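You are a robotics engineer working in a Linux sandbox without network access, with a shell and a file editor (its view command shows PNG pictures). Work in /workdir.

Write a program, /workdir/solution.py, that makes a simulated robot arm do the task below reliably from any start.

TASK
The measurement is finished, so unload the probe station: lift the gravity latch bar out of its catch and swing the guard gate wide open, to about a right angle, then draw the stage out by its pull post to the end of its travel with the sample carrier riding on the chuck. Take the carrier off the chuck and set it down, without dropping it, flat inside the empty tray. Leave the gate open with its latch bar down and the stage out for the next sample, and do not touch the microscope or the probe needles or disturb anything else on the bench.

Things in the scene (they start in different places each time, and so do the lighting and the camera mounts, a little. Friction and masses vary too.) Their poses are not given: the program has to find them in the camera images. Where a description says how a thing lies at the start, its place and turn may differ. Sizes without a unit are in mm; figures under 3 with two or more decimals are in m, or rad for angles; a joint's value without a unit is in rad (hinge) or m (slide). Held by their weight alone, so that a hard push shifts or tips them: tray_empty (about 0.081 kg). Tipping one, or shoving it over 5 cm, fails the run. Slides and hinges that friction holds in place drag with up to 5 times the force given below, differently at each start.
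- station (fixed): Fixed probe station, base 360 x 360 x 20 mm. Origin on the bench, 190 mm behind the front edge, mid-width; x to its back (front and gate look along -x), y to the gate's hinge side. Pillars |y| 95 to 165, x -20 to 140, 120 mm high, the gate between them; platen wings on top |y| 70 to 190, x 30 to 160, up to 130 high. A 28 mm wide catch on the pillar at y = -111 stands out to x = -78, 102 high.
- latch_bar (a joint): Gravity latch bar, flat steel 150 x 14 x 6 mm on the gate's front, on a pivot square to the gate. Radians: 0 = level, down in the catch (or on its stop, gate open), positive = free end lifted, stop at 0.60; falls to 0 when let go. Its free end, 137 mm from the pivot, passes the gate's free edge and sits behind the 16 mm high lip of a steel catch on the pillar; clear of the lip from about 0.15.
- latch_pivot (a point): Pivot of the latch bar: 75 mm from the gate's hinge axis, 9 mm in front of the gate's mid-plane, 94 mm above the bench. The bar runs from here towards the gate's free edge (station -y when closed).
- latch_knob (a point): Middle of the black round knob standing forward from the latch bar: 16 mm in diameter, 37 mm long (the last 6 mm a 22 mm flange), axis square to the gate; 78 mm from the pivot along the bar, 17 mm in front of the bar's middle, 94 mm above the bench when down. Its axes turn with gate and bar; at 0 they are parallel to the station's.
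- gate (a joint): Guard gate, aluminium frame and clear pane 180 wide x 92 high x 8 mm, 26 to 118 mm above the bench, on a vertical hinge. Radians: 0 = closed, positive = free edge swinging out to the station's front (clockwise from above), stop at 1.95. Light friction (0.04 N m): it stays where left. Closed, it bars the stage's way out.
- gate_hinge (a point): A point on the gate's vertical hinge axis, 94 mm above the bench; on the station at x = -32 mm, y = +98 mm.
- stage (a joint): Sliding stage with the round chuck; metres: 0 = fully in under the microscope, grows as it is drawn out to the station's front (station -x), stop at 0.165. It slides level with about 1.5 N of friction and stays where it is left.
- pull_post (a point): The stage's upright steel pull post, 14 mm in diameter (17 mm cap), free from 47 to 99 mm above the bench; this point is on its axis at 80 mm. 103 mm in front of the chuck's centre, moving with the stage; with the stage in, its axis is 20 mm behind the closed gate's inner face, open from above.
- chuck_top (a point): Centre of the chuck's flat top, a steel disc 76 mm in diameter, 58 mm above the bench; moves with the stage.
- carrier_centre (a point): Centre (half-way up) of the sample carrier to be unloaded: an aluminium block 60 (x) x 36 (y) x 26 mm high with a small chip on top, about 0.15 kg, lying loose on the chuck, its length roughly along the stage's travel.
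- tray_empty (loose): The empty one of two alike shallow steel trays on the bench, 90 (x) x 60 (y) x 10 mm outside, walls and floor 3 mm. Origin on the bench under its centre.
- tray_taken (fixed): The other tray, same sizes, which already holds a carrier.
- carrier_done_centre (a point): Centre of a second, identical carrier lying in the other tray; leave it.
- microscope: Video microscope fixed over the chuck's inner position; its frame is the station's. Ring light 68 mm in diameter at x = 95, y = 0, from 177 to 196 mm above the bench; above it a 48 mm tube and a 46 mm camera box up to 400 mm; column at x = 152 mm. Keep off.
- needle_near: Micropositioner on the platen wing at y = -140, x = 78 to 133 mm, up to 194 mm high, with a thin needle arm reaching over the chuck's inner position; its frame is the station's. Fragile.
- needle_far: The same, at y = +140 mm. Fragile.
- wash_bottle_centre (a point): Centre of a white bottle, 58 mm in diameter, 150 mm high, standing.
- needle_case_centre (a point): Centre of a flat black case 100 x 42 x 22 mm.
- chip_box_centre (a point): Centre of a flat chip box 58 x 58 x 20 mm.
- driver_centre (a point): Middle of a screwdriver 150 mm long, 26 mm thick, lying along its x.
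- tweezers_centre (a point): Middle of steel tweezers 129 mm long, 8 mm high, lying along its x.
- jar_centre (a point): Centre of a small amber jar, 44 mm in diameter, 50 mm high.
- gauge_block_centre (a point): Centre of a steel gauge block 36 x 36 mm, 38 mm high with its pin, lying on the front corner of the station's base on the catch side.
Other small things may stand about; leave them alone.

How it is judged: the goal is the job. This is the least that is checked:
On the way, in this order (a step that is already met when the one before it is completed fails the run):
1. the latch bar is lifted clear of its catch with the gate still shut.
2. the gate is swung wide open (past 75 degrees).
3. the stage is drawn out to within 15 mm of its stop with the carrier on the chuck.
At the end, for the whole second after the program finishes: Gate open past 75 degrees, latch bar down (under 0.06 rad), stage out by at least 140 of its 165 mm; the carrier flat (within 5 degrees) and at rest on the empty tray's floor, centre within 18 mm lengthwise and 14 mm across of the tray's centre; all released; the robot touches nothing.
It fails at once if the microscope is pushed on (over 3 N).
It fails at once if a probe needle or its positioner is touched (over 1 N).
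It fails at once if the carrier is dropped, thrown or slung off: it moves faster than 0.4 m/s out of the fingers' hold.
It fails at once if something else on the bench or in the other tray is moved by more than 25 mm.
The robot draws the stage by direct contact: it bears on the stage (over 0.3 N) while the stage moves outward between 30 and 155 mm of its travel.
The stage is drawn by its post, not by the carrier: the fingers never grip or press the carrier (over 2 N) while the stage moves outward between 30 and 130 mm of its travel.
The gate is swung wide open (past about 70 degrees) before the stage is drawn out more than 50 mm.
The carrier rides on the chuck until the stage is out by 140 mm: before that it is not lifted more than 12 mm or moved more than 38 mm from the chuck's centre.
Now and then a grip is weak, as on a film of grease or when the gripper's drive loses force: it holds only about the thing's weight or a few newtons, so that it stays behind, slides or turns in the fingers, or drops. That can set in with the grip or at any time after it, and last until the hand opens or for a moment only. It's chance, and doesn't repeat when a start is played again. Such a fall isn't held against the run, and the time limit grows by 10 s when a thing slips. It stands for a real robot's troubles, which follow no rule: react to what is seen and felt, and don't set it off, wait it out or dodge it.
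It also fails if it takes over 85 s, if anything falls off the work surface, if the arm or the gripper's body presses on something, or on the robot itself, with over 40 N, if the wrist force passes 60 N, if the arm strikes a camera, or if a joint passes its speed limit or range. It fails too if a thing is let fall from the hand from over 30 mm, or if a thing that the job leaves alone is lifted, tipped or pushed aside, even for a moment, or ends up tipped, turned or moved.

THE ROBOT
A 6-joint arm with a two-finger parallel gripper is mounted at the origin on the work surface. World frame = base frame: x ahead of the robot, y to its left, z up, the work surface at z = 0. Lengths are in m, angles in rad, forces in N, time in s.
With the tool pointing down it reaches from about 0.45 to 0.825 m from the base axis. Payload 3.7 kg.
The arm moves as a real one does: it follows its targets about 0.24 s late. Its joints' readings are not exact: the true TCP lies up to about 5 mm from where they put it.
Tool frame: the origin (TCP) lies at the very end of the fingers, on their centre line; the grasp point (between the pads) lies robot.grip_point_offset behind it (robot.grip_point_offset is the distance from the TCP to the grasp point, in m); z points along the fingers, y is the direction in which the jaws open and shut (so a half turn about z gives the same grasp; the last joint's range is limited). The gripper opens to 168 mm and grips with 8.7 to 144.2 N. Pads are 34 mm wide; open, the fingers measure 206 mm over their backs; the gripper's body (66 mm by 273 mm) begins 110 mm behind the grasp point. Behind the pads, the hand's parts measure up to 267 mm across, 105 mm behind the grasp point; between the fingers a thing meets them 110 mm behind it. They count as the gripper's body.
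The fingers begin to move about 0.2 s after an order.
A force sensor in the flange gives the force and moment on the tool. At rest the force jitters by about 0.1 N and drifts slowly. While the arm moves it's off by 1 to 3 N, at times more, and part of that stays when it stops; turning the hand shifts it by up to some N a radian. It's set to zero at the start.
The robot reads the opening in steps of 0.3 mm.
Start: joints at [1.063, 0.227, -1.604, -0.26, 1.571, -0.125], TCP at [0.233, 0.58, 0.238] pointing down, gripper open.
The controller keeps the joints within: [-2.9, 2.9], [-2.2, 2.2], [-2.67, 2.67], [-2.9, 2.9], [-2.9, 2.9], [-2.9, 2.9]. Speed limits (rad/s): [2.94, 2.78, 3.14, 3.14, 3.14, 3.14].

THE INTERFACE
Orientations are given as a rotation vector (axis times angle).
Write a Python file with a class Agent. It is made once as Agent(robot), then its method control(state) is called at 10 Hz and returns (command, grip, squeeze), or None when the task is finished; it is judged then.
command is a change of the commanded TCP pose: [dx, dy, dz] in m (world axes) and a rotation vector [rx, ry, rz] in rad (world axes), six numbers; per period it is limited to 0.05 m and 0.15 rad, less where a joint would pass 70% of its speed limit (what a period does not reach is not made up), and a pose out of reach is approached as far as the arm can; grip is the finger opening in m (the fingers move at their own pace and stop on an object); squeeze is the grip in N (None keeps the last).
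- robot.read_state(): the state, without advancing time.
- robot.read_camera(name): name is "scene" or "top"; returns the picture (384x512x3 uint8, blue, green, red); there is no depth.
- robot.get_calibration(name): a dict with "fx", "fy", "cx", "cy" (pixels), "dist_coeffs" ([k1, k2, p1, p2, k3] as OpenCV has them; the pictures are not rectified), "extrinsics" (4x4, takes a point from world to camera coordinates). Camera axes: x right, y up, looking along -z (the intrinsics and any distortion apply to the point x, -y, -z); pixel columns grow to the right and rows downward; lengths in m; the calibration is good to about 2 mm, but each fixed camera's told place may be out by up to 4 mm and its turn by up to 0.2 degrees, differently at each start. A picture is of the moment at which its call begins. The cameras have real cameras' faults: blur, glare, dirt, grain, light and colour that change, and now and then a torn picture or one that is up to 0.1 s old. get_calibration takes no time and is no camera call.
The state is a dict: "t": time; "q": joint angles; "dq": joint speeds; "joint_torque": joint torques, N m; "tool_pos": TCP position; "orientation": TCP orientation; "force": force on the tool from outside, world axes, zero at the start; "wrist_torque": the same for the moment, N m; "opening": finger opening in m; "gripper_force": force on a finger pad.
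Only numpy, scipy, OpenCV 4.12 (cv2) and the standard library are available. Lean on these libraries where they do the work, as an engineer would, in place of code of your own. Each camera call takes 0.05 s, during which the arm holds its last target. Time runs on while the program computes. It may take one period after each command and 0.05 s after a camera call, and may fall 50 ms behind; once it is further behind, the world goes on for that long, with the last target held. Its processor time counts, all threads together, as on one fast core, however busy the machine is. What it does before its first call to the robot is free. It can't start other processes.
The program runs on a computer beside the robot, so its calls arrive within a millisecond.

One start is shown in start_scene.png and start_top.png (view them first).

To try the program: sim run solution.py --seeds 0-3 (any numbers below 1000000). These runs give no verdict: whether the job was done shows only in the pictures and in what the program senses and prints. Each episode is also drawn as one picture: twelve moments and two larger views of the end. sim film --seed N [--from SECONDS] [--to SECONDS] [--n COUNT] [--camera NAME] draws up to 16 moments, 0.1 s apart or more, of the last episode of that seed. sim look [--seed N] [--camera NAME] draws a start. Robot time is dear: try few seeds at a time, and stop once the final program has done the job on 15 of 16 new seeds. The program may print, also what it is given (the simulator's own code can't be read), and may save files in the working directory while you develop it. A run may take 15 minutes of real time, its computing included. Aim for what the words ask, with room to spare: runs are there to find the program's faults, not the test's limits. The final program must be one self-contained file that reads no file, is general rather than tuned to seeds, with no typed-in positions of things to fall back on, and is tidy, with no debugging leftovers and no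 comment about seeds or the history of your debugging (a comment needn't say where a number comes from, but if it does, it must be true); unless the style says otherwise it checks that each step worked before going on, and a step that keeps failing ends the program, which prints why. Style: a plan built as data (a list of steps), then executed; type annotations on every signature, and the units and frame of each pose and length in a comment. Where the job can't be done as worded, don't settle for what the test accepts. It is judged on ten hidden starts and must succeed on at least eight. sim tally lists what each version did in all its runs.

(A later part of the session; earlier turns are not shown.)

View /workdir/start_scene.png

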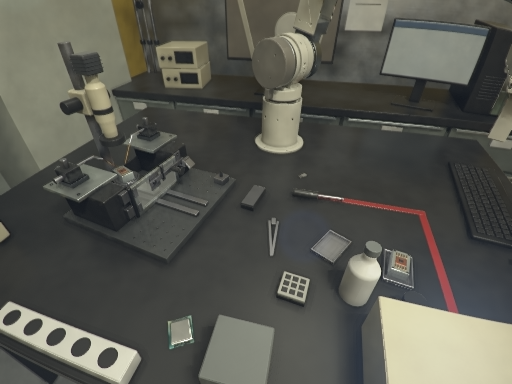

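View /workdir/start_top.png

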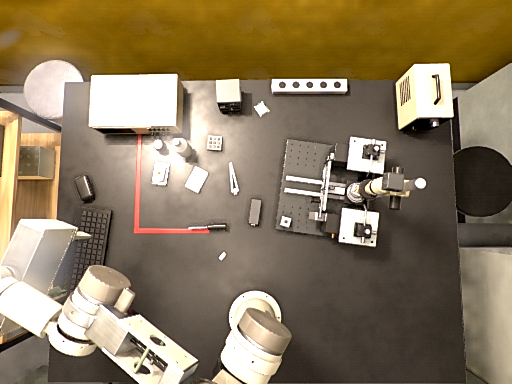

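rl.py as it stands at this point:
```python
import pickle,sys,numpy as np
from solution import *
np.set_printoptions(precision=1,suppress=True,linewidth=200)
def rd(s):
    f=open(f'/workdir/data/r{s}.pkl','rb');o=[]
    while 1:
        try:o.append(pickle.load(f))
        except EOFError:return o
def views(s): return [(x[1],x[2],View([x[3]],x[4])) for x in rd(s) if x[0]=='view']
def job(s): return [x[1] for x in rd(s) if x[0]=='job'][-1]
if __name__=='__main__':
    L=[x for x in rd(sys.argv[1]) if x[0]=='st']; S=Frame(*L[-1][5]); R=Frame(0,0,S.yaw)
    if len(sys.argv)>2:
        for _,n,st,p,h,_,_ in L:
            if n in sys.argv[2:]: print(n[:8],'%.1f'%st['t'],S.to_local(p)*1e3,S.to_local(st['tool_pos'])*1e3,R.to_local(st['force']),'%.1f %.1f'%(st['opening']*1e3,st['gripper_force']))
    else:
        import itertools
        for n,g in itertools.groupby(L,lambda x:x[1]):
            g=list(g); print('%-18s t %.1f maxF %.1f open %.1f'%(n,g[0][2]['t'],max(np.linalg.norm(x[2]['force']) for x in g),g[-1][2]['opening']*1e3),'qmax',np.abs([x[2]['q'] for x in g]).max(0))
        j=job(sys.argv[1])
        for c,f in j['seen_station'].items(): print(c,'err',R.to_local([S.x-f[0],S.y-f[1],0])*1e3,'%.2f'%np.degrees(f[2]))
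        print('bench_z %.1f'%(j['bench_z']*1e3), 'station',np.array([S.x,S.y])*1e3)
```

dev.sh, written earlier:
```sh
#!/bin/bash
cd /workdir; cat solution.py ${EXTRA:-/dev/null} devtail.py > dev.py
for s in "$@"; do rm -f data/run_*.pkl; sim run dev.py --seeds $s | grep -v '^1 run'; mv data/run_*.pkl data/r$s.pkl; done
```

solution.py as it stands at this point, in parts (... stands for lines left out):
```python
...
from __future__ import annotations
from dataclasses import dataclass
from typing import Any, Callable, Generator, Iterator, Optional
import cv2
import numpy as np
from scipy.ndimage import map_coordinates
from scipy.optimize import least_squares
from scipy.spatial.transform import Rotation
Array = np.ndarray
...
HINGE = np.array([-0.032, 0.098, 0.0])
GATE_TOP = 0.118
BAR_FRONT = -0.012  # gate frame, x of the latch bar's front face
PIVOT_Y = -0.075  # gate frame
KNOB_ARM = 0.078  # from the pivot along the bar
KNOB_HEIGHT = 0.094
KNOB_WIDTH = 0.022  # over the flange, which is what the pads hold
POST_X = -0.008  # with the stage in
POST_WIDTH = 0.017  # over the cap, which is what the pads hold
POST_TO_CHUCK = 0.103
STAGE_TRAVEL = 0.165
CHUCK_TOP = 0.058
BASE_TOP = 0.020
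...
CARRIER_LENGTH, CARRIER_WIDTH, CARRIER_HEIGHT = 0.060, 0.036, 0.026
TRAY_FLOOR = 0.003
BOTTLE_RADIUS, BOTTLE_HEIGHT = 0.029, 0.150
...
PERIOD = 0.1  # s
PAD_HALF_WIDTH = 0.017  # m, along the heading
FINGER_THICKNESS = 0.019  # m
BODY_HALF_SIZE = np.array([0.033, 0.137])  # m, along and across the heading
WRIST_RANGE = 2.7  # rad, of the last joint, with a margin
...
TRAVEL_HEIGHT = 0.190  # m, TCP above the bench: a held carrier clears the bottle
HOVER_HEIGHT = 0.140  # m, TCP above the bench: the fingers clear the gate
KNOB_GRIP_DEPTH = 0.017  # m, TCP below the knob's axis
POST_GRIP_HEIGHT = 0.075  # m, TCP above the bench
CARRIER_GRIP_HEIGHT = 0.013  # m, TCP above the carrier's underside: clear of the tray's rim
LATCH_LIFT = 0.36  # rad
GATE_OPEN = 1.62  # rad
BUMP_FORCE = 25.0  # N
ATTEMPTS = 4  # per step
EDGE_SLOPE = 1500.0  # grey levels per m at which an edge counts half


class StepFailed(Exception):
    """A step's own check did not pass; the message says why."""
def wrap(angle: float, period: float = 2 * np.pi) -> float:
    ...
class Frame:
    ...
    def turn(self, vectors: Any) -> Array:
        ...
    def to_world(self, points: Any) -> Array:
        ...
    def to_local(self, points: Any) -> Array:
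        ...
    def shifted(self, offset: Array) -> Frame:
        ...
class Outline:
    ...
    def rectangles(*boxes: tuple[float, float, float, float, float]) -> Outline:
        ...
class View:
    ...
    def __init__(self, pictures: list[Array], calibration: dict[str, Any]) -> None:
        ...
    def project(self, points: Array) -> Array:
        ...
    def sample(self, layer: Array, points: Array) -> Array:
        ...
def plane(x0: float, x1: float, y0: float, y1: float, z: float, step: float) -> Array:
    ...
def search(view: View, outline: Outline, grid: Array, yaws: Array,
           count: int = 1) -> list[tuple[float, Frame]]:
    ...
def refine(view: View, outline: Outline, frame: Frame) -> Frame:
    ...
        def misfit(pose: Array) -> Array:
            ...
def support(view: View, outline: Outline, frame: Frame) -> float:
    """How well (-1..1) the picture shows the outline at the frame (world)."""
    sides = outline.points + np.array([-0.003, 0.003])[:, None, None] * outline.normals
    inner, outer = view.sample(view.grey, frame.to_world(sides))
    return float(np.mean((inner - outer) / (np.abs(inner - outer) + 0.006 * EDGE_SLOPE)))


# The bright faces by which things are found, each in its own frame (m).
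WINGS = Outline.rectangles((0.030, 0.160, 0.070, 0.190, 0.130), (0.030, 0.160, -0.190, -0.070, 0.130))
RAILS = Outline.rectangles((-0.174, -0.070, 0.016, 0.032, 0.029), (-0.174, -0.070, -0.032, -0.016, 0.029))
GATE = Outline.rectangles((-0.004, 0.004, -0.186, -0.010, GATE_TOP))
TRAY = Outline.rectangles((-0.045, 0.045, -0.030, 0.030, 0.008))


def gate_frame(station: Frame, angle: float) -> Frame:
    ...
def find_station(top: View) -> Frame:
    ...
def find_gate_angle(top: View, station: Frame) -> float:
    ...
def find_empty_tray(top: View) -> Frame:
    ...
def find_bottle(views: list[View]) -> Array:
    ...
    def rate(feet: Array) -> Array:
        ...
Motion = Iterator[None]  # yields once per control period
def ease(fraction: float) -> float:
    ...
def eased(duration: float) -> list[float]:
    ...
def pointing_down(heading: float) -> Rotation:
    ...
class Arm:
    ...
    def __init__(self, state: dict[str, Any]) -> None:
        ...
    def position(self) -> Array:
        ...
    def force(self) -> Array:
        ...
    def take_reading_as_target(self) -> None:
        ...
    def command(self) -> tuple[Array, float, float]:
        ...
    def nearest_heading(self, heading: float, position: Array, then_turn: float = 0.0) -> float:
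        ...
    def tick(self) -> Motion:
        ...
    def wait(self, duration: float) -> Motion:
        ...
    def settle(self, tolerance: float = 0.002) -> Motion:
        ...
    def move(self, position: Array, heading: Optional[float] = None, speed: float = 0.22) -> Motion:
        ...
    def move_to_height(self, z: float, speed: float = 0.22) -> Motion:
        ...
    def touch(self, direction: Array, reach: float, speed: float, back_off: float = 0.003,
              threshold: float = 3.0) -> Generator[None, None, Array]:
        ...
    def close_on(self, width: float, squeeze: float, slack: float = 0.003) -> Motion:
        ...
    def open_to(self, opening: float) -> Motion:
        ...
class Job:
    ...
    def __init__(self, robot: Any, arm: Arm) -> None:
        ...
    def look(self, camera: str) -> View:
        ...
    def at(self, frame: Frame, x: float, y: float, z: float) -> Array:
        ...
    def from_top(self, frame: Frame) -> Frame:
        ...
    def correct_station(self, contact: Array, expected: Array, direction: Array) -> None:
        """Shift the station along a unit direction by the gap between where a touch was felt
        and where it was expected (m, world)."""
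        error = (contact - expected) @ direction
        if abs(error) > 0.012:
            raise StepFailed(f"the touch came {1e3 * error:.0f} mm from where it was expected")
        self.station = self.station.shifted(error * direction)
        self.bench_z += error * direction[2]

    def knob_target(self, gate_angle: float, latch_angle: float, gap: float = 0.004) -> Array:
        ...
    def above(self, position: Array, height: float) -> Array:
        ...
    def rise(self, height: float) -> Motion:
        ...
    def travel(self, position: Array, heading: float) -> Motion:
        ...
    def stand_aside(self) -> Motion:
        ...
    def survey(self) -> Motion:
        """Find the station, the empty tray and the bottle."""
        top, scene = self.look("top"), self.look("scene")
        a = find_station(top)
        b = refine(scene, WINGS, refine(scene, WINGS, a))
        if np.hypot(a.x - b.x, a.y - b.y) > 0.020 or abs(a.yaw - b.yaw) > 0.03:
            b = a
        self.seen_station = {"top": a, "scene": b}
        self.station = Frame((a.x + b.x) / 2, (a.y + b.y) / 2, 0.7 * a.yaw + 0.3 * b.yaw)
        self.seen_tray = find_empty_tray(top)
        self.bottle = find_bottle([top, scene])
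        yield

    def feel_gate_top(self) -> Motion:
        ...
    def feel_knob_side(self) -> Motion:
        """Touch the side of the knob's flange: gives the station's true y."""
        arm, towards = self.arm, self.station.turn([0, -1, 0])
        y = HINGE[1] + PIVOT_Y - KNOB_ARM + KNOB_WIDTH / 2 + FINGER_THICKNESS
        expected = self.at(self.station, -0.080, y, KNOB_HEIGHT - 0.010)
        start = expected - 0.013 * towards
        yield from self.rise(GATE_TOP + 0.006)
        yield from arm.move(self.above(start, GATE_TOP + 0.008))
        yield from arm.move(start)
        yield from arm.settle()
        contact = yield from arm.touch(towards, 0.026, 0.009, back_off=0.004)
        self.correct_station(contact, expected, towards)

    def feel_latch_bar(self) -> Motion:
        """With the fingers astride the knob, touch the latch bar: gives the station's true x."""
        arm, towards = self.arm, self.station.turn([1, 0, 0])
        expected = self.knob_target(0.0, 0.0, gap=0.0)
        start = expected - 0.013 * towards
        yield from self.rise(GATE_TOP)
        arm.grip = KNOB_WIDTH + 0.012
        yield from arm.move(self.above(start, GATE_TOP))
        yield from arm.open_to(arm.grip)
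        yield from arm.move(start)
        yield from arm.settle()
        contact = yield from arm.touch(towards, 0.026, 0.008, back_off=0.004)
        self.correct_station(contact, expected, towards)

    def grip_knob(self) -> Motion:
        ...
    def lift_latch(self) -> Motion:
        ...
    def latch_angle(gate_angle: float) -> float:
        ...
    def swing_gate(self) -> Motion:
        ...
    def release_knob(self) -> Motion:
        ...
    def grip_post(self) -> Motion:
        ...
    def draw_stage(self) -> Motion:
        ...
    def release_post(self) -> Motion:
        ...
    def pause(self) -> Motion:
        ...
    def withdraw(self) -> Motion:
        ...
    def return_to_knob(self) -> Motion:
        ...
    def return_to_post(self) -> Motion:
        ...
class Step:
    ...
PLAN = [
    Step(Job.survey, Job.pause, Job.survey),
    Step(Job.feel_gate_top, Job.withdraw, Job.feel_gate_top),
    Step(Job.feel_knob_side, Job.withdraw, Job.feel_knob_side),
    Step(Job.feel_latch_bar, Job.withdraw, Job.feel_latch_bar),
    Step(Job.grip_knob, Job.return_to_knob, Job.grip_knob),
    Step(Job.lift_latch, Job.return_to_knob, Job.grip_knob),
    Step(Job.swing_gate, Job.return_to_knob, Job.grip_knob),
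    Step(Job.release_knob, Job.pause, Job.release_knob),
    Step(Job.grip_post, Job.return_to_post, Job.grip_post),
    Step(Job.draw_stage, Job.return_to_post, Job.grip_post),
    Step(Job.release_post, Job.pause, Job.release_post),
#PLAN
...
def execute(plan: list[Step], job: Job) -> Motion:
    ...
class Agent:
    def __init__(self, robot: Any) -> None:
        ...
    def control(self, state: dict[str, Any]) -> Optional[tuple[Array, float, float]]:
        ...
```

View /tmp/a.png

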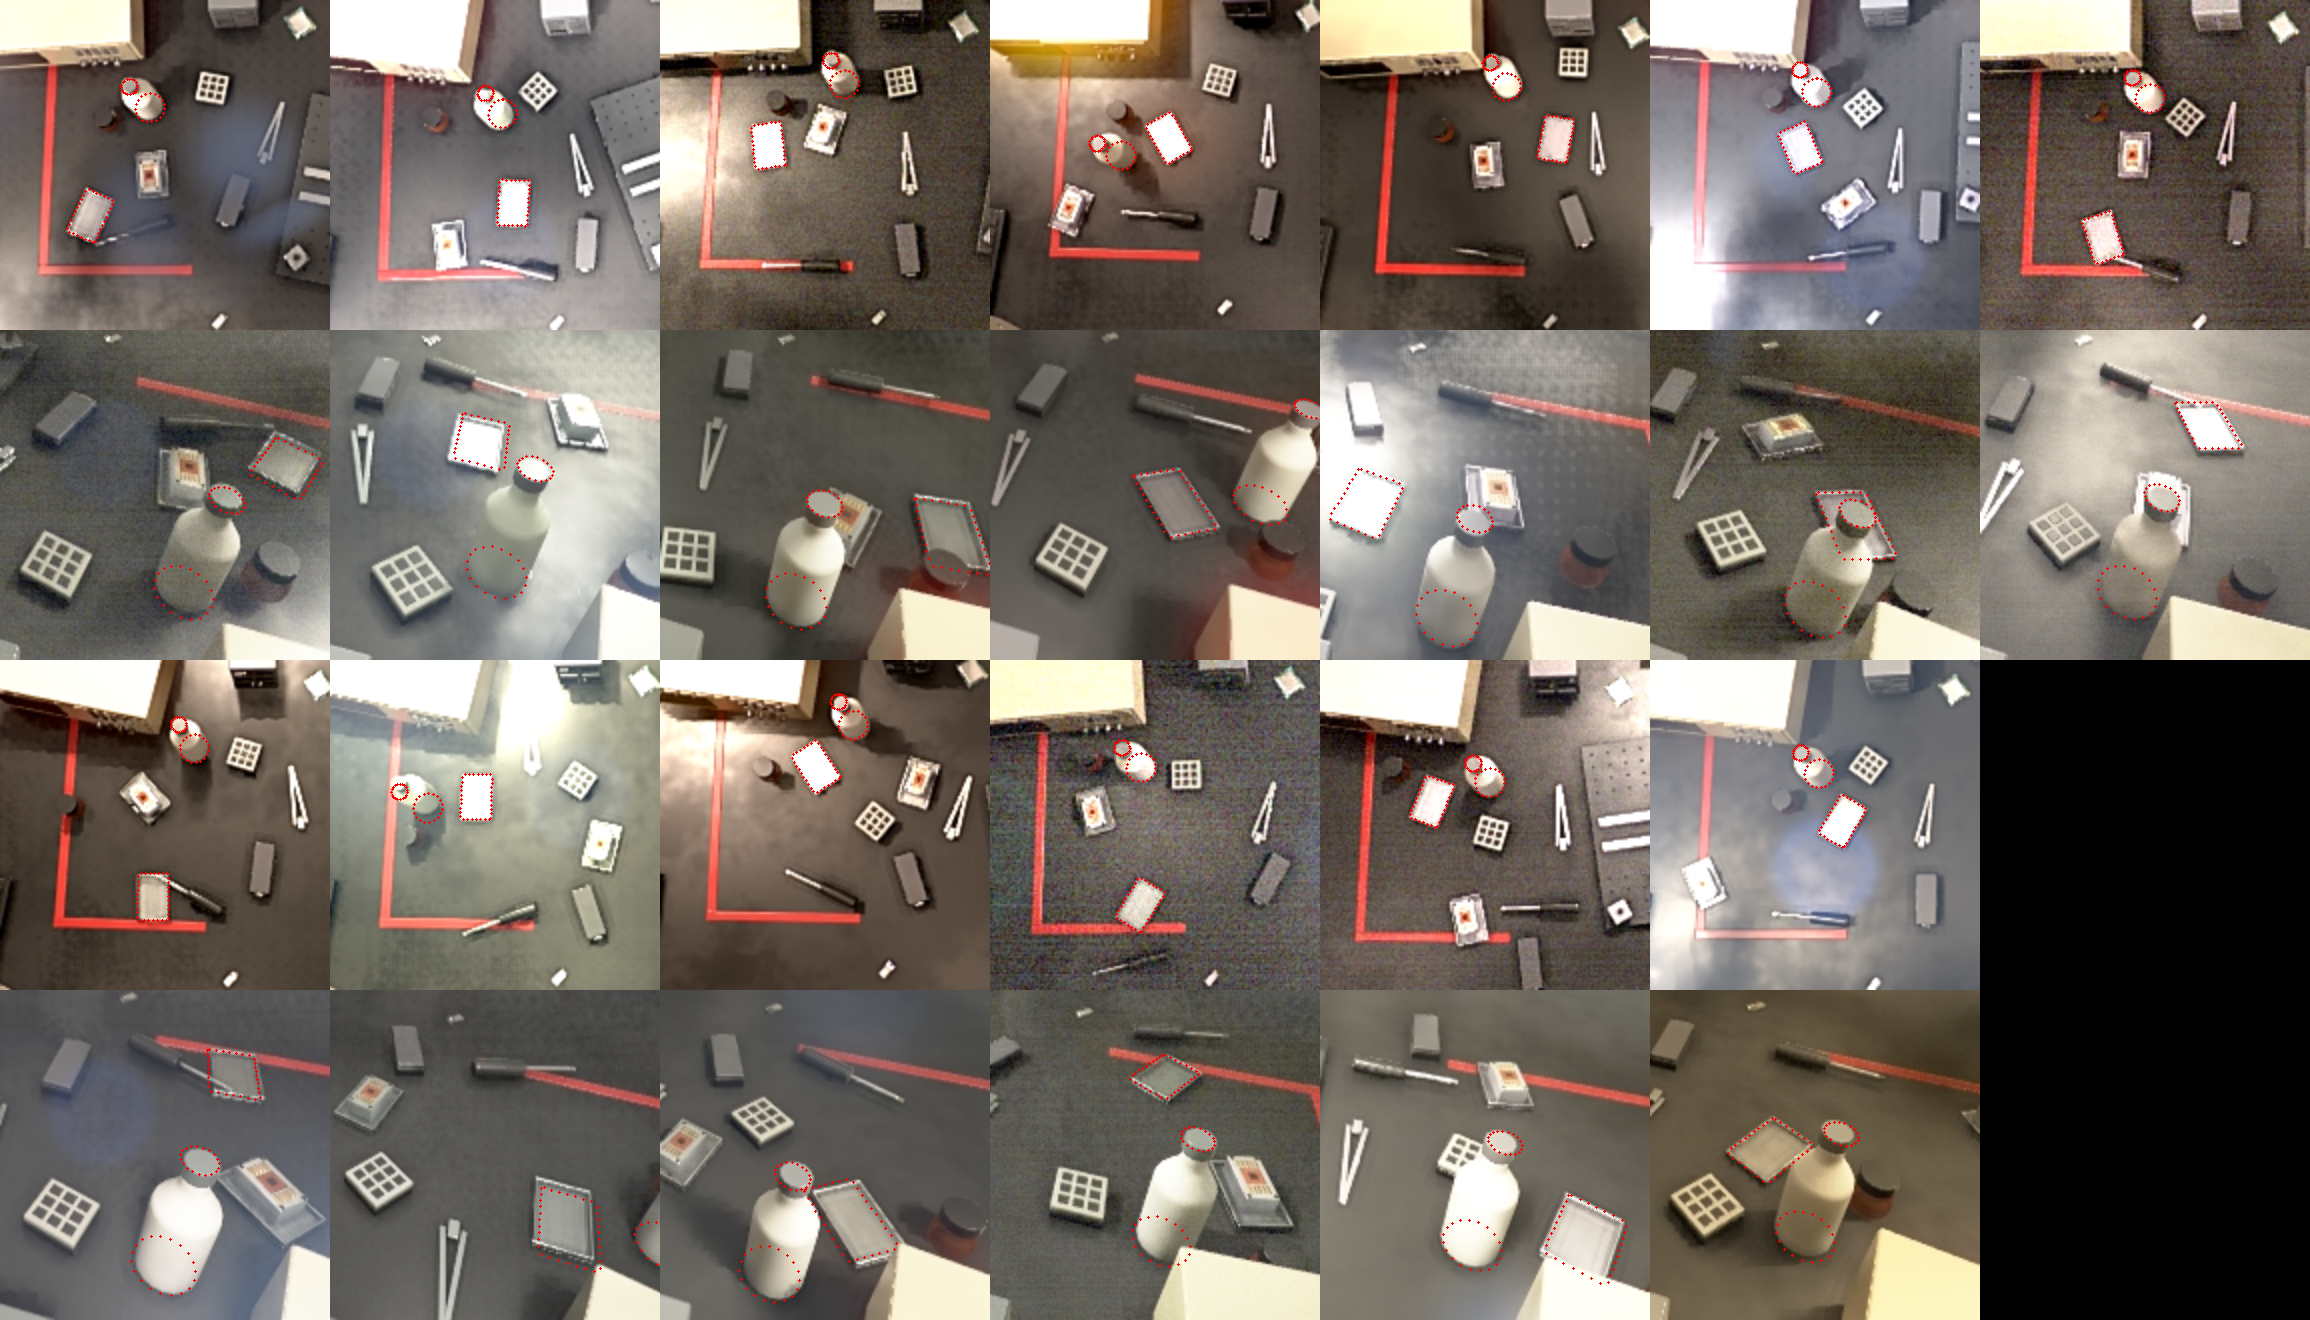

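```bash
cd /workdir; python3 - <<'E'
s=open('solution.py').read()
s=s.replace('''        b = refine(scene, WINGS, refine(scene, WINGS, a))
        if np.hypot(a.x - b.x, a.y - b.y) > 0.020 or abs(a.yaw - b.yaw) > 0.03:
            b = a
''','''        b = find_nearby(scene, WINGS, a)
        if abs(a.yaw - b.yaw) > 0.03:  # a poor fit in the oblique view
            b = a
''')
s=s.replace('''# The bright faces''','''def find_nearby(view: View, outline: Outline, guess: Frame) -> Frame:
    """The outline's frame (world) in this view, given one found with the other camera."""
    shifts = plane(-0.018, 0.018, -0.018, 0.018, 0.0, 0.003).reshape(-1, 3)
    return refine(view, outline, max((guess.shifted(s) for s in shifts), key=lambda f: support(view, outline, f)))


# The bright faces''')
s=s.replace("expected - 0.013 * towards","expected - TOUCH_STANDOFF * towards").replace("towards, 0.026,","towards, 2 * TOUCH_STANDOFF,").replace("abs(error) > 0.012","abs(error) > TOUCH_STANDOFF")
s=s.replace("BUMP_FORCE = 25","TOUCH_STANDOFF = 0.015  # m, more than the cameras' and the arm's errors together\nBUMP_FORCE = 25")
open('solution.py','w').write(s)
E
./dev.sh 0 105; python3 rl.py 0; python3 rl.py 105; python3 rl.py 0 grip_knob lift_latch swing_gate draw_stage
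```

```text
seed 0: ran (58.17 s, 0.47 s of it while the program computed)
  peaks (forces smoothed over 0.04 s; joint_speed as a share of its limit): {'wrist_N': 36.16, 'joint_speed': 0.37}
  printed:
    19.9 s: swing_gate failed: the gate resists
    31.4 s: swing_gate failed: the gate resists
    Done: gate open, stage out, carrier in the tray.
seed 0 drawn, picture: /workdir/pics/film_16_0.png
seed 105: ran (48.73 s, 0.47 s of it while the program computed)
  peaks (forces smoothed over 0.04 s; joint_speed as a share of its limit): {'wrist_N': 51.1, 'joint_speed': 0.36}
  printed:
    21.8 s: swing_gate failed: the gate resists
    Done: gate open, stage out, carrier in the tray.
seed 105 drawn, picture: /workdir/pics/film_17_105.png
survey             t 0.0 maxF 0.0 open 168.1 qmax [1.1 0.2 1.6 0.3 1.6 0.1]
feel_gate_top      t 1.1 maxF 28.4 open 0.3 qmax [1.1 0.5 2.4 0.7 1.6 1.9]
feel_knob_side     t 8.0 maxF 4.2 open 0.6 qmax [0.5 0.1 2.4 0.8 1.6 1.9]
feel_latch_bar     t 11.4 maxF 11.0 open 34.0 qmax [0.5 0.1 2.5 0.9 1.6 1.9]
grip_knob          t 15.8 maxF 4.3 open 21.0 qmax [0.5 0.  2.5 0.9 1.6 1.9]
lift_latch         t 16.7 maxF 33.8 open 22.2 qmax [0.5 0.1 2.5 0.9 1.6 1.8]
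swing_gate         t 18.3 maxF 35.7 open 21.0 qmax [0.5 0.1 2.4 0.8 1.6 1.8]
return_to_knob     t 19.9 maxF 20.8 open 34.0 qmax [0.4 0.2 2.4 0.8 1.6 1.4]
grip_knob          t 25.9 maxF 4.0 open 21.0 qmax [0.4 0.  2.4 0.9 1.6 1.4]
lift_latch         t 27.1 maxF 26.2 open 21.0 qmax [0.4 0.  2.4 0.9 1.6 1.4]
swing_gate         t 28.7 maxF 26.7 open 21.0 qmax [0.4 0.3 2.4 0.8 1.6 1.4]
return_to_knob     t 31.4 maxF 12.4 open 34.0 qmax [0.2 0.3 2.1 0.8 1.6 0.4]
grip_knob          t 37.1 maxF 5.6 open 21.0 qmax [0.2 0.3 2.1 0.8 1.6 0.4]
lift_latch         t 38.3 maxF 6.1 open 21.0 qmax [0.2 0.3 2.1 0.8 1.6 0.4]
swing_gate         t 39.9 maxF 7.9 open 21.0 qmax [0.2 0.5 2.1 0.8 1.6 0.4]
release_knob       t 42.9 maxF 7.7 open 35.9 qmax [0.2 0.5 1.8 0.7 1.6 0. ]
grip_post          t 43.9 maxF 32.3 open 13.4 qmax [0.6 0.4 2.3 0.9 1.6 1.4]
draw_stage         t 48.4 maxF 30.0 open 13.4 qmax [0.6 0.2 2.3 0.9 1.6 1.6]
release_post       t 53.8 maxF 23.2 open 31.0 qmax [0.2 0.2 2.3 0.9 1.6 1.9]
end                t 56.4 maxF 11.3 open 31.0 qmax [0.2 0.1 2.  0.4 1.6 2. ]
top err [ 2.2 -0.7  0. ] -101.56
scene err [-1.1  6.3  0. ] -101.39
bench_z 3.2 station [ 462.  -202.6]
survey             t 0.0 maxF 0.0 open 168.1 qmax [1.1 0.2 1.6 0.3 1.6 0.1]
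feel_gate_top      t 1.1 maxF 28.1 open 0.3 qmax [1.1 0.8 2.4 0.7 1.6 2.4]
feel_knob_side     t 8.5 maxF 5.2 open 0.6 qmax [0.8 0.1 2.4 0.8 1.6 2.4]
feel_latch_bar     t 11.9 maxF 20.9 open 34.0 qmax [0.8 0.2 2.5 0.9 1.6 2.4]
grip_knob          t 16.6 maxF 8.0 open 21.0 qmax [0.8 0.  2.5 0.9 1.6 2.4]
lift_latch         t 17.5 maxF 28.2 open 21.0 qmax [0.8 0.1 2.5 0.9 1.6 2.4]
swing_gate         t 19.1 maxF 33.4 open 21.0 qmax [0.8 0.2 2.5 0.8 1.6 2.4]
return_to_knob     t 21.8 maxF 8.5 open 34.0 qmax [0.5 0.3 2.4 0.8 1.6 1.3]
grip_knob          t 27.4 maxF 1.4 open 21.0 qmax [0.5 0.  2.4 0.9 1.6 1.3]
lift_latch         t 28.5 maxF 11.9 open 21.0 qmax [0.5 0.  2.4 0.9 1.6 1.3]
swing_gate         t 30.1 maxF 12.0 open 21.0 qmax [0.5 0.3 2.4 0.9 1.6 1.3]
release_knob       t 33.7 maxF 7.8 open 35.9 qmax [0.4 0.3 2.1 0.8 1.6 0.4]
grip_post          t 34.7 maxF 18.7 open 13.4 qmax [0.8 0.2 2.3 0.9 1.6 0.9]
draw_stage         t 39.2 maxF 54.2 open 13.4 qmax [0.8 0.2 2.5 0.9 1.6 1. ]
release_post       t 44.2 maxF 51.9 open 31.0 qmax [0.5 0.3 2.5 0.9 1.6 1.4]
end                t 46.9 maxF 6.1 open 31.0 qmax [0.1 0.1 2.  0.4 1.6 1.4]
top err [ 9.8 -2.9  0. ] -85.86
scene err [-3.4  7.2  0. ] -85.70
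bench_z 3.2 station [ 416.9 -310.3]
grip_kno 15.8 [-65.  -55.   80.2] [-61.2 -54.8  80.6] [-0.4 -0.8  0.1] 34.0 0.2
grip_kno 15.9 [-65.  -55.   80.2] [-62.6 -54.7  80.6] [-0.6 -1.5 -0.2] 34.0 0.0
grip_kno 16.0 [-65.  -55.   80.2] [-64.1 -54.5  80.7] [-0.7 -1.3 -0.4] 34.0 0.0
grip_kno 16.1 [-65.  -55.   80.2] [-64.8 -54.3  81. ] [-0.  -1.  -0.3] 34.0 0.0
grip_kno 16.2 [-65.  -55.   80.2] [-65.  -54.4  81. ] [-0.1 -1.3 -0.2] 34.0 0.0
grip_kno 16.3 [-65.  -55.   80.2] [-65.2 -54.6  80.9] [ 0.2 -1.3  0.1] 34.0 0.0
grip_kno 16.4 [-65.  -55.   80.2] [-65.3 -54.7  80.8] [ 0.1 -1.5  0.2] 34.0 0.0
grip_kno 16.5 [-65.  -55.   80.2] [-65.3 -54.8  80.8] [ 0.1 -1.6 -0.1] 24.3 0.0
grip_kno 16.6 [-65.  -55.   80.2] [-65.3 -54.1  81.3] [-1.2  3.2 -2.5] 21.0 15.0
lift_lat 16.7 [-65.  -55.   80.7] [-65.3 -54.1  81.3] [-0.2  3.7 -2.4] 21.0 15.0
lift_lat 16.8 [-65.  -55.   82.3] [-65.4 -54.1  81.3] [ 0.5  4.9 -2.6] 21.0 15.0
lift_lat 16.9 [-65.  -54.9  84.6] [-65.4 -54.2  81.4] [ 1.1  7.9 -2.9] 21.0 15.0
lift_lat 17.0 [-65.  -54.7  87.5] [-65.4 -54.3  81.9] [ 3.  11.8 -4.1] 21.3 15.0
lift_lat 17.1 [-65.  -54.3  90.7] [-65.4 -54.2  83.2] [ 2.7 12.7 -4.4] 21.3 15.0
lift_lat 17.2 [-65.  -53.7  94.2] [-65.4 -54.2  85.2] [ 2.1 12.6 -5. ] 21.3 15.0
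lift_lat 17.3 [-65.  -53.   97.6] [-65.3 -54.   87.8] [ 1.5 13.4 -6.1] 21.3 15.0
lift_lat 17.4 [-65.  -52.2 100.7] [-65.3 -53.6  90.9] [ 1.7 14.2 -6.8] 21.3 15.0
lift_lat 17.5 [-65.  -51.4 103.5] [-65.3 -53.   94.2] [ 2.1 15.4 -7.8] 21.3 15.0
lift_lat 17.6 [-65.  -50.7 105.7] [-65.3 -52.1  97.7] [  0.6  17.3 -10.4] 21.3 15.0
lift_lat 17.7 [-65.  -50.2 107.1] [-65.3 -51.1 101. ] [  1.9  20.  -10.7] 21.3 15.0
lift_lat 17.8 [-65.  -50.  107.7] [-65.3 -50.1 104. ] [  1.9  23.6 -13. ] 21.3 15.0
lift_lat 17.9 [-65.  -50.  107.7] [-65.3 -49.1 106.4] [  2.4  27.6 -15.1] 21.3 15.0
lift_lat 18.0 [-65.  -50.  107.7] [-65.4 -48.5 108. ] [  2.7  29.  -16. ] 21.6 15.0
lift_lat 18.1 [-65.  -50.  107.7] [-65.4 -48.4 108.7] [  2.7  29.  -16.3] 21.9 15.0
lift_lat 18.2 [-65.  -50.  107.7] [-65.4 -48.4 109. ] [  3.   29.1 -16.9] 22.2 15.0
swing_ga 18.3 [-65.3 -49.9 107.7] [-65.4 -48.4 109.1] [  3.2  28.9 -17.2] 22.2 15.0
swing_ga 18.4 [-66.2 -49.7 107.7] [-65.4 -48.4 109.1] [  3.7  28.9 -17.1] 22.2 15.0
swing_ga 18.5 [-67.7 -49.4 107.7] [-65.4 -48.4 109.1] [  4.9  29.2 -17.3] 22.2 15.0
swing_ga 18.6 [-69.7 -48.9 107.7] [-65.5 -48.3 109.3] [  6.3  28.9 -16.8] 21.9 15.0
swing_ga 18.7 [-72.2 -48.2 107.7] [-65.7 -48.1 109.5] [  9.3  28.4 -17.7] 21.9 15.0
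swing_ga 18.8 [-75.2 -47.3 107.7] [-66.2 -47.8 109.8] [ 11.3  28.4 -17.6] 21.6 15.0
swing_ga 18.9 [-78.6 -46.3 107.7] [-67.9 -47.3 110. ] [ 11.7  28.8 -17.6] 21.6 15.0
swing_ga 19.0 [-82.5 -45.  107.7] [-70.1 -46.8 109.9] [ 12.1  28.4 -17.5] 21.6 15.0
swing_ga 19.1 [-86.7 -43.4 107.7] [-72.8 -46.1 109.9] [ 13.1  27.9 -17.4] 21.3 15.0
swing_ga 19.2 [-91.2 -41.6 107.7] [-75.8 -45.2 109.8] [ 12.9  27.8 -16.9] 21.3 15.0
swing_ga 19.3 [-96.  -39.5 107.7] [-79.4 -44.1 109.7] [ 13.5  25.9 -16.5] 21.3 15.0
swing_ga 19.4 [-101.   -37.   107.7] [-83.3 -42.8 109.6] [ 13.7  24.  -15.8] 21.0 15.0
swing_ga 19.5 [-106.2  -34.3  107.7] [-87.6 -41.2 109.4] [ 12.9  21.8 -13.5] 21.0 15.0
swing_ga 19.6 [-111.6  -31.2  107.7] [-92.3 -39.3 109.3] [ 12.6  20.3 -12.1] 21.0 15.0
swing_ga 19.7 [-117.1  -27.8  107.7] [-97.2 -37.1 109.1] [ 11.6  17.4 -11.1] 21.0 15.0
swing_ga 19.8 [-122.7  -24.1  107.6] [-102.3  -34.6  109. ] [11.8 16.  -9.6] 21.0 15.0
grip_kno 25.9 [-115.9  -34.8   80.2] [-119.   -34.6   88. ] [-0.4  0.8 -0.5] 34.0 0.0
grip_kno 26.0 [-113.5  -35.6   80.2] [-118.9  -34.6   83.8] [-0.4  0.5  0.2] 34.0 0.0
grip_kno 26.1 [-113.5  -35.6   80.2] [-118.2  -34.5   82. ] [-0.1  0.9  0.1] 34.0 0.0
grip_kno 26.2 [-113.5  -35.6   80.2] [-116.5  -34.6   81.6] [-0.   0.1 -0.6] 34.0 0.0
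grip_kno 26.3 [-113.5  -35.6   80.2] [-115.   -35.    81.3] [ 0.3  0.4 -0.4] 34.0 0.0
grip_kno 26.4 [-113.5  -35.6   80.2] [-114.3  -35.2   81.1] [ 0.3  0.4 -0.2] 34.0 0.0
grip_kno 26.5 [-113.5  -35.6   80.2] [-114.1  -35.3   81. ] [-0.   0.2 -0.1] 34.0 0.0
grip_kno 26.6 [-113.5  -35.6   80.2] [-114.1  -35.3   80.9] [ 0.2  0.3 -0.4] 34.0 0.0
grip_kno 26.7 [-113.5  -35.6   80.2] [-114.1  -35.3   80.9] [ 0.1  0.4 -0.3] 34.0 0.0
grip_kno 26.8 [-113.5  -35.6   80.2] [-114.1  -35.4   80.9] [ 0.3  0.5 -0.1] 34.0 0.0
grip_kno 26.9 [-113.5  -35.6   80.2] [-114.   -35.4   80.9] [ 0.3  0.5 -0.3] 24.3 0.0
grip_kno 27.0 [-113.5  -35.6   80.2] [-113.2  -34.9   81.3] [ 1.9  2.8 -2.1] 21.0 15.0
lift_lat 27.1 [-113.5  -35.6   80.7] [-113.2  -34.9   81.3] [ 1.7  2.5 -2.3] 21.0 15.0
lift_lat 27.2 [-113.5  -35.6   82.3] [-113.2  -34.9   81.3] [ 1.8  2.5 -2.1] 21.0 15.0
lift_lat 27.3 [-113.5  -35.5   84.6] [-113.2  -35.    81.2] [ 3.6  6.8 -2. ] 21.0 15.0
lift_lat 27.4 [-113.4  -35.3   87.5] [-113.1  -35.2   81.4] [ 6.2 10.9 -2.1] 21.0 15.0
lift_lat 27.5 [-113.3  -34.9   90.7] [-112.9  -35.4   82.6] [ 6.3 11.8 -3.9] 21.0 15.0
lift_lat 27.6 [-113.1  -34.4   94.2] [-112.8  -35.4   84.5] [ 6.6 11.2 -5. ] 21.0 15.0
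lift_lat 27.7 [-112.9  -33.7   97.6] [-112.7  -35.2   87.1] [ 7.  11.6 -6. ] 21.0 15.0
lift_lat 27.8 [-112.6  -33.   100.7] [-112.6  -34.9   90.1] [ 7.2 11.6 -6.3] 21.0 15.0
lift_lat 27.9 [-112.4  -32.2  103.5] [-112.4  -34.5   93.3] [ 7.8 12.2 -7. ] 21.0 15.0
lift_lat 28.0 [-112.1  -31.5  105.7] [-112.1  -33.8   96.6] [ 7.9 12.9 -8. ] 21.0 15.0
lift_lat 28.1 [-112.   -31.1  107.1] [-111.6  -33.1   99.8] [ 8.8 13.6 -8.9] 21.0 15.0
lift_lat 28.2 [-111.9  -30.9  107.7] [-111.1  -32.3  102.6] [  9.9  14.6 -10.4] 21.0 15.0
lift_lat 28.3 [-111.9  -30.9  107.7] [-110.7  -31.7  104.9] [ 10.6  16.3 -11.4] 21.0 15.0
lift_lat 28.4 [-111.9  -30.9  107.7] [-110.3  -31.2  106.4] [ 11.5  17.3 -11.9] 21.0 15.0
lift_lat 28.5 [-111.9  -30.9  107.7] [-110.1  -30.9  107.3] [ 12.5  18.3 -12.9] 21.0 15.0
lift_lat 28.6 [-111.9  -30.9  107.7] [-109.9  -30.9  107.6] [ 12.3  18.9 -13.5] 21.0 15.0
swing_ga 28.7 [-112.2  -30.7  107.7] [-109.9  -30.9  107.7] [ 12.1  19.2 -13.3] 21.0 15.0
swing_ga 28.8 [-113.   -30.2  107.7] [-109.9  -30.9  107.7] [ 12.3  19.2 -13.8] 21.0 15.0
swing_ga 28.9 [-114.4  -29.3  107.7] [-109.9  -30.8  107.8] [ 12.3  18.2 -13.5] 21.0 15.0
swing_ga 29.0 [-116.3  -28.1  107.7] [-109.9  -30.7  107.9] [ 11.   15.1 -11.8] 21.0 15.0
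swing_ga 29.1 [-118.6  -26.6  107.7] [-110.5  -30.3  108.1] [ 10.6  13.9 -11.1] 21.0 15.0
swing_ga 29.2 [-121.3  -24.8  107.7] [-111.7  -29.5  108.1] [ 11.   13.5 -11.7] 21.0 15.0
swing_ga 29.3 [-124.5  -22.6  107.5] [-113.4  -28.5  108. ] [ 10.8  13.  -10.4] 21.0 15.0
swing_ga 29.4 [-127.9  -20.1  107.2] [-115.6  -27.1  108. ] [11.  12.9 -9.8] 21.0 15.0
swing_ga 29.5 [-131.6  -17.4  106.7] [-118.2  -25.4  107.9] [10.5 11.9 -9.8] 21.0 15.0
swing_ga 29.6 [-135.6  -14.3  106. ] [-121.2  -23.5  107.7] [ 11.1  12.5 -10.5] 21.0 15.0
swing_ga 29.7 [-139.8  -10.9  105. ] [-124.5  -21.2  107.4] [10.7 11.4 -8.8] 21.0 15.0
swing_ga 29.8 [-144.2   -7.3  103.8] [-128.1  -18.5  106.9] [ 9.3  9.7 -7. ] 21.0 15.0
swing_ga 29.9 [-148.7   -3.2  102.4] [-132.1  -15.5  106.3] [ 9.   9.1 -5.5] 21.0 15.0
swing_ga 30.0 [-153.3    1.1  100.7] [-136.2  -12.1  105.5] [ 8.7  7.9 -3.9] 21.0 15.0
swing_ga 30.1 [-157.8    5.8   98.8] [-140.6   -8.4  104.4] [ 7.7  6.4 -0.9] 21.0 15.0
swing_ga 30.2 [-162.3   10.9   96.7] [-145.1   -4.3  103.2] [ 7.8  5.9 -0. ] 21.0 15.0
swing_ga 30.3 [-166.7   16.4   94.6] [-149.6   -0.1  101.6] [7.4 5.4 0.3] 21.0 15.0
swing_ga 30.4 [-170.8   22.2   92.4] [-154.2    4.5   99.7] [7.5 5.7 0.9] 21.0 15.0
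swing_ga 30.5 [-174.6   28.4   90.3] [-158.6    9.5   97.7] [7.7 4.8 1.4] 21.0 15.0
swing_ga 30.6 [-178.2   34.9   88.3] [-163.    14.8   95.6] [7.8 4.5 1.2] 21.0 15.0
swing_ga 30.7 [-181.3   41.6   86.5] [-167.1   20.5   93.5] [7.6 3.7 1.1] 21.0 15.0
swing_ga 30.8 [-184.1   48.5   85. ] [-170.9   26.5   91.4] [8.8 4.9 2. ] 21.0 15.0
swing_ga 30.9 [-186.5   55.5   83.7] [-174.5   32.9   89.3] [10.2  5.   1.4] 21.0 15.0
swing_ga 31.0 [-188.4   62.5   82.9] [-177.6   39.4   87.4] [9.8 4.8 1.5] 21.0 15.0
swing_ga 31.1 [-190.    69.6   82.6] [-180.4   46.3   85.9] [10.6  4.8  1.4] 21.0 15.0
swing_ga 31.2 [-191.2   76.6   82.5] [-182.8   53.5   84.8] [10.6  4.9  2. ] 21.0 15.0
swing_ga 31.3 [-192.1   83.4   82.5] [-184.8   60.4   83.8] [10.8  4.5  1.7] 21.0 15.0
grip_kno 37.1 [-186.2   68.3   80.2] [-187.7   70.4   88.6] [ 2.4  4.6 -0.3] 34.0 0.0
grip_kno 37.2 [-185.2   66.    80.2] [-187.7   70.4   84.4] [ 2.3  4.4 -0.2] 34.0 0.0
grip_kno 37.3 [-185.2   66.    80.2] [-187.4   69.8   82.3] [2.5 4.9 0.1] 34.0 0.0
grip_kno 37.4 [-185.2   66.    80.2] [-186.7   68.3   81.1] [2.2 4.7 0.3] 34.0 0.0
grip_kno 37.5 [-185.2   66.    80.2] [-186.1   67.1   80.9] [2.  4.6 0.1] 34.0 0.0
grip_kno 37.6 [-185.2   66.    80.2] [-185.8   66.8   81.2] [ 2.5  4.8 -0.1] 34.0 0.0
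grip_kno 37.7 [-185.2   66.    80.2] [-185.7   66.5   81.1] [2.4 4.7 0.3] 34.0 0.0
grip_kno 37.8 [-185.2   66.    80.2] [-185.7   66.3   80.9] [2.8 4.3 0.2] 34.0 0.0
grip_kno 37.9 [-185.2   66.    80.2] [-185.7   66.2   80.8] [2.5 4.3 0.2] 34.0 0.0
grip_kno 38.0 [-185.2   66.    80.2] [-185.7   66.2   80.7] [2.5 4.3 0.2] 34.0 0.0
grip_kno 38.1 [-185.2   66.    80.2] [-185.7   66.2   80.7] [2.2 4.3 0.1] 24.3 0.0
grip_kno 38.2 [-185.2   66.    80.2] [-186.1   66.1   80.7] [2.4 4.6 0.7] 21.0 15.0
lift_lat 38.3 [-185.2   66.    80.2] [-186.1   66.1   80.7] [2.4 4.7 0.6] 21.0 15.0
lift_lat 38.4 [-185.2   66.    80.4] [-186.1   66.1   80.7] [2.4 4.9 0.8] 21.0 15.0
lift_lat 38.5 [-185.2   66.    80.6] [-186.1   66.1   80.7] [2.3 4.6 0.7] 21.0 15.0
lift_lat 38.6 [-185.2   66.    80.9] [-186.1   66.1   80.7] [2.3 4.5 0.3] 21.0 15.0
lift_lat 38.7 [-185.2   66.    81.2] [-186.1   66.2   80.8] [ 1.7  3.6 -1.2] 21.0 15.0
lift_lat 38.8 [-185.2   66.    81.5] [-186.1   66.2   81. ] [ 1.1  5.3 -1.5] 21.0 15.0
lift_lat 38.9 [-185.2   66.    81.8] [-186.1   66.    81.2] [ 0.4  5.2 -1.7] 21.0 15.0
lift_lat 39.0 [-185.2   66.    82.1] [-186.    65.8   81.3] [-0.5  5.3 -2.1] 21.0 15.0
lift_lat 39.1 [-185.2   66.    82.4] [-186.    65.6   81.5] [-1.   5.  -2.1] 21.0 15.0
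lift_lat 39.2 [-185.2   66.    82.6] [-186.    65.5   81.7] [-1.8  4.  -2.6] 21.0 15.0
lift_lat 39.3 [-185.2   66.    82.7] [-185.9   65.6   82. ] [-1.9  3.1 -3.3] 21.0 15.0
lift_lat 39.4 [-185.2   66.    82.8] [-185.9   65.7   82.4] [-2.3  3.1 -3.6] 21.0 15.0
lift_lat 39.5 [-185.2   66.    82.8] [-185.9   65.8   82.7] [-2.5  3.1 -3.9] 21.0 15.0
lift_lat 39.6 [-185.2   66.    82.8] [-186.    65.9   82.9] [-3.3  2.9 -4.2] 21.0 15.0
lift_lat 39.7 [-185.2   66.    82.8] [-186.    66.    83.1] [-3.3  2.8 -3.6] 21.0 15.0
lift_lat 39.8 [-185.2   66.    82.8] [-186.    66.    83.1] [-3.4  2.8 -3.7] 21.0 15.0
swing_ga 39.9 [-185.2   66.4   82.8] [-186.    66.    83.1] [-3.3  2.9 -3.7] 21.0 15.0
swing_ga 40.0 [-185.4   67.3   82.7] [-186.    66.    83.1] [-3.5  2.9 -3.8] 21.0 15.0
swing_ga 40.1 [-185.7   68.9   82.6] [-186.    66.1   83.2] [-3.7  2.4 -4.1] 21.0 15.0
swing_ga 40.2 [-186.1   71.    82.6] [-186.    66.7   83.8] [-6.5  2.3 -3.2] 21.0 15.0
swing_ga 40.3 [-186.6   73.5   82.5] [-186.2   67.9   84.2] [-6.1  1.8 -3. ] 21.0 15.0
swing_ga 40.4 [-187.    76.5   82.5] [-186.5   69.3   84.2] [-6.5  2.  -3. ] 21.0 15.0
swing_ga 40.5 [-187.5   79.8   82.5] [-186.9   71.2   84.1] [-6.9  2.4 -3. ] 21.0 15.0
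swing_ga 40.6 [-187.8   83.5   82.5] [-187.3   73.6   84.1] [-6.6  2.4 -3.1] 21.0 15.0
swing_ga 40.7 [-188.2   87.4   82.5] [-187.7   76.4   84.1] [-6.1  2.6 -2.6] 21.0 15.0
swing_ga 40.8 [-188.4   91.5   82.5] [-188.1   79.6   84.1] [-6.   2.4 -3.2] 21.0 15.0
swing_ga 40.9 [-188.5   95.8   82.5] [-188.5   83.2   84.1] [-6.3  2.2 -2.7] 21.0 15.0
swing_ga 41.0 [-188.5  100.2   82.5] [-188.9   87.    84.1] [-5.7  3.4 -3.2] 21.0 15.0
swing_ga 41.1 [-188.4  104.6   82.5] [-189.1   91.1   84.1] [-5.6  3.4 -2.9] 21.0 15.0
swing_ga 41.2 [-188.1  108.9   82.5] [-189.3   95.3   84.1] [-5.5  4.  -3.7] 21.0 15.0
swing_ga 41.3 [-187.8  113.2   82.5] [-189.3   99.6   84.2] [-4.9  4.1 -3. ] 21.0 15.0
swing_ga 41.4 [-187.3  117.3   82.5] [-189.3  103.9   84.1] [-2.7  3.9 -3.6] 21.0 15.0
swing_ga 41.5 [-186.8  121.2   82.5] [-189.1  108.1   84.1] [-1.4  4.4 -3.7] 21.0 15.0
swing_ga 41.6 [-186.2  124.8   82.5] [-188.8  112.3   84. ] [-0.8  4.5 -2.8] 21.0 15.0
swing_ga 41.7 [-185.6  128.1   82.5] [-188.3  116.5   83.8] [-2.4  4.8 -2.9] 21.0 15.0
swing_ga 41.8 [-185.   131.1   82.5] [-187.8  120.4   83.7] [-2.1  4.5 -2.5] 21.0 15.0
swing_ga 41.9 [-184.4  133.6   82.5] [-187.3  124.1   83.7] [-1.8  4.9 -1.9] 21.0 15.0
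swing_ga 42.0 [-183.9  135.7   82.5] [-186.7  127.5   83.7] [-0.9  5.5 -2.5] 21.0 15.0
swing_ga 42.1 [-183.5  137.2   82.5] [-186.1  130.5   83.7] [-1.7  5.8 -2.8] 21.0 15.0
swing_ga 42.2 [-183.3  138.2   82.5] [-185.5  133.1   83.7] [-0.6  5.7 -2.7] 21.0 15.0
swing_ga 42.3 [-183.2  138.5   82.5] [-185.   135.3   83.7] [-0.6  5.6 -2.2] 21.0 15.0
swing_ga 42.4 [-183.2  138.5   82.5] [-184.6  136.9   83.7] [-0.6  5.6 -2.3] 21.0 15.0
swing_ga 42.5 [-183.2  138.5   82.5] [-184.3  138.    83.7] [-0.5  5.7 -2.4] 21.0 15.0
swing_ga 42.6 [-183.2  138.5   82.5] [-184.2  138.6   83.7] [-0.3  5.4 -2.4] 21.0 15.0
swing_ga 42.7 [-183.2  138.5   82.5] [-184.1  138.9   83.7] [-0.5  5.8 -2.5] 21.0 15.0
swing_ga 42.8 [-183.2  138.5   82.5] [-184.   139.    83.8] [-0.7  5.9 -2.6] 21.0 15.0
draw_sta 48.4 [-8.7 -0.  78.2] [-8.5  0.8 79.1] [12.5 11.9 -6.6] 13.4 30.0
draw_sta 48.5 [-10.6  -0.   78.2] [-8.5  0.8 79.2] [12.6 12.  -6.5] 13.4 30.0
draw_sta 48.6 [-13.7  -0.   78.2] [-8.5  0.8 79.2] [12.5 12.  -6.4] 13.4 30.0
draw_sta 48.7 [-17.9  -0.   78.2] [-8.7  0.8 79.1] [15.4 11.3 -7.1] 13.4 30.0
draw_sta 48.8 [-23.   -0.   78.2] [-9.9  0.8 79.1] [15.5  8.9 -1.9] 13.4 30.0
draw_sta 48.9 [-29.   -0.   78.2] [-12.5   0.8  79.1] [15.7  8.5 -1.2] 13.4 30.0
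draw_sta 49.0 [-35.7  -0.   78.2] [-16.3   0.8  79.1] [15.8  8.4 -2. ] 13.4 30.0
draw_sta 49.1 [-43.   -0.   78.2] [-21.1   0.8  79.1] [16.6  8.8 -1.3] 13.4 30.0
draw_sta 49.2 [-50.9  -0.   78.2] [-26.7   0.8  79.1] [15.4  6.8 -1.1] 13.4 30.0
draw_sta 49.3 [-59.1  -0.   78.2] [-33.    0.8  79.1] [15.5  6.9 -1.6] 13.4 30.0
draw_sta 49.4 [-67.8  -0.   78.2] [-40.1   0.8  79. ] [15.6  6.7 -0.6] 13.4 30.0
draw_sta 49.5 [-76.6  -0.   78.2] [-47.7   0.8  79. ] [16.1  6.4 -0.7] 13.4 30.0
draw_sta 49.6 [-85.5  -0.   78.2] [-55.7   0.8  79. ] [16.1  5.6  0.5] 13.4 30.0
draw_sta 49.7 [-94.4  -0.   78.2] [-64.1   0.8  79. ] [15.8  4.9  0.7] 13.4 30.0
draw_sta 49.8 [-103.2   -0.    78.2] [-72.8   0.8  79. ] [16.6  4.   2. ] 13.4 30.0
draw_sta 49.9 [-111.9   -0.    78.2] [-81.5   0.8  79. ] [16.   3.7  2.2] 13.4 30.0
draw_sta 50.0 [-120.1   -0.    78.2] [-90.4   0.8  79. ] [15.4  2.4  3. ] 13.4 30.0
draw_sta 50.1 [-128.    -0.    78.2] [-99.2   0.8  79. ] [15.2  2.7  3.4] 13.4 30.0
draw_sta 50.2 [-135.3   -0.    78.2] [-108.1    0.8   79. ] [14.7  2.7  2.1] 13.4 30.0
draw_sta 50.3 [-142.    -0.    78.2] [-116.6    0.7   79. ] [15.4  7.   1.1] 13.4 30.0
draw_sta 50.4 [-148.    -0.    78.2] [-124.6    0.6   79.1] [15.5 13.8 -4.7] 13.4 30.0
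draw_sta 50.5 [-153.1   -0.    78.2] [-132.1    0.5   79.1] [15.7 15.4 -9.2] 13.4 30.0
draw_sta 50.6 [-157.3   -0.    78.2] [-138.9    0.5   79.1] [15.  14.2 -7.5] 13.4 30.0
draw_sta 50.7 [-160.4   -0.    78.2] [-145.     0.5   79.1] [14.3 12.3 -6.1] 13.4 30.0
draw_sta 50.8 [-162.3   -0.    78.2] [-150.3    0.5   79.1] [14.9 11.8 -6.1] 13.4 30.0
draw_sta 50.9 [-163.    -0.    78.2] [-154.7    0.5   79.1] [14.5 11.3 -5.7] 13.4 30.0
draw_sta 51.0 [-163.    -0.    78.2] [-158.     0.5   79.1] [15.1 11.6 -5.7] 13.4 30.0
draw_sta 51.1 [-163.    -0.    78.2] [-160.3    0.5   79.1] [15.1 11.3 -5.5] 13.4 30.0
draw_sta 51.2 [-163.7   -0.    78.2] [-161.4    0.5   79.1] [15.4 11.3 -5.9] 13.4 30.0
draw_sta 51.3 [-164.4   -0.    78.2] [-161.9    0.5   79.1] [15.  11.5 -5.6] 13.4 30.0
draw_sta 51.4 [-165.1   -0.    78.2] [-162.3    0.5   79.1] [15.1 11.8 -6. ] 13.4 30.0
draw_sta 51.5 [-165.8   -0.    78.2] [-162.8    0.5   79.1] [14.9 11.4 -5.7] 13.4 30.0
draw_sta 51.6 [-166.5    0.    78.2] [-163.4    0.5   79.1] [14.7 11.4 -5.6] 13.4 30.0
draw_sta 51.7 [-167.2    0.    78.2] [-164.1    0.5   79.1] [15.  11.4 -5.6] 13.4 30.0
draw_sta 51.8 [-167.9    0.    78.2] [-164.8    0.5   79.1] [15.5 11.3 -5.2] 13.4 30.0
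draw_sta 51.9 [-168.6    0.    78.2] [-165.5    0.5   79.1] [15.3 11.3 -5.5] 13.4 30.0
draw_sta 52.0 [-169.3    0.    78.2] [-166.2    0.5   79.1] [15.4 10.9 -5.7] 13.4 30.0
draw_sta 52.1 [-170.     0.    78.2] [-166.9    0.5   79.1] [15.4 11.  -5.5] 13.4 30.0
draw_sta 52.2 [-170.7    0.    78.2] [-167.6    0.5   79.1] [15.7 10.9 -5.7] 13.4 30.0
draw_sta 52.3 [-171.4    0.    78.2] [-168.3    0.5   79.1] [15.7 10.8 -5.8] 13.4 30.0
draw_sta 52.4 [-172.1    0.    78.2] [-169.     0.5   79.1] [15.7 10.6 -5.8] 13.4 30.0
draw_sta 52.5 [-172.8    0.    78.2] [-169.7    0.5   79.1] [15.8 10.8 -4.9] 13.4 30.0
draw_sta 52.6 [-173.5    0.    78.2] [-170.4    0.5   79.1] [15.5 10.7 -4.8] 13.4 30.0
draw_sta 52.7 [-174.2    0.    78.2] [-171.1    0.5   79.1] [15.3 10.9 -5.2] 13.4 30.0
draw_sta 52.8 [-174.9    0.    78.2] [-171.8    0.5   79.1] [15.1 10.6 -5. ] 13.4 30.0
draw_sta 52.9 [-175.6    0.    78.2] [-172.5    0.5   79.1] [15.1 10.6 -4.6] 13.4 30.0
draw_sta 53.0 [-176.3    0.    78.2] [-173.2    0.5   79.1] [15.2 10.1 -4.4] 13.4 30.0
draw_sta 53.1 [-177.     0.    78.2] [-173.9    0.5   79.1] [15.  10.1 -4. ] 13.4 30.0
draw_sta 53.2 [-177.7    0.    78.2] [-174.4    0.5   79.1] [17.4 10.5 -4.2] 13.4 30.0
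draw_sta 53.3 [-178.4    0.    78.2] [-174.4    0.5   79.1] [19.6 10.4 -4.1] 13.4 30.0
draw_sta 53.4 [-179.1    0.    78.2] [-174.5    0.5   79.1] [21.8 10.2 -4.3] 13.4 30.0
draw_sta 53.5 [-179.8    0.    78.2] [-174.5    0.5   79. ] [24.  10.  -4.1] 13.4 30.0
draw_sta 53.6 [-174.     0.    78.2] [-174.5    0.5   79. ] [26.6 10.1 -4.5] 13.4 30.0
draw_sta 53.7 [-174.     0.    78.2] [-174.5    0.5   79. ] [28.   9.9 -4.3] 13.4 30.0
```

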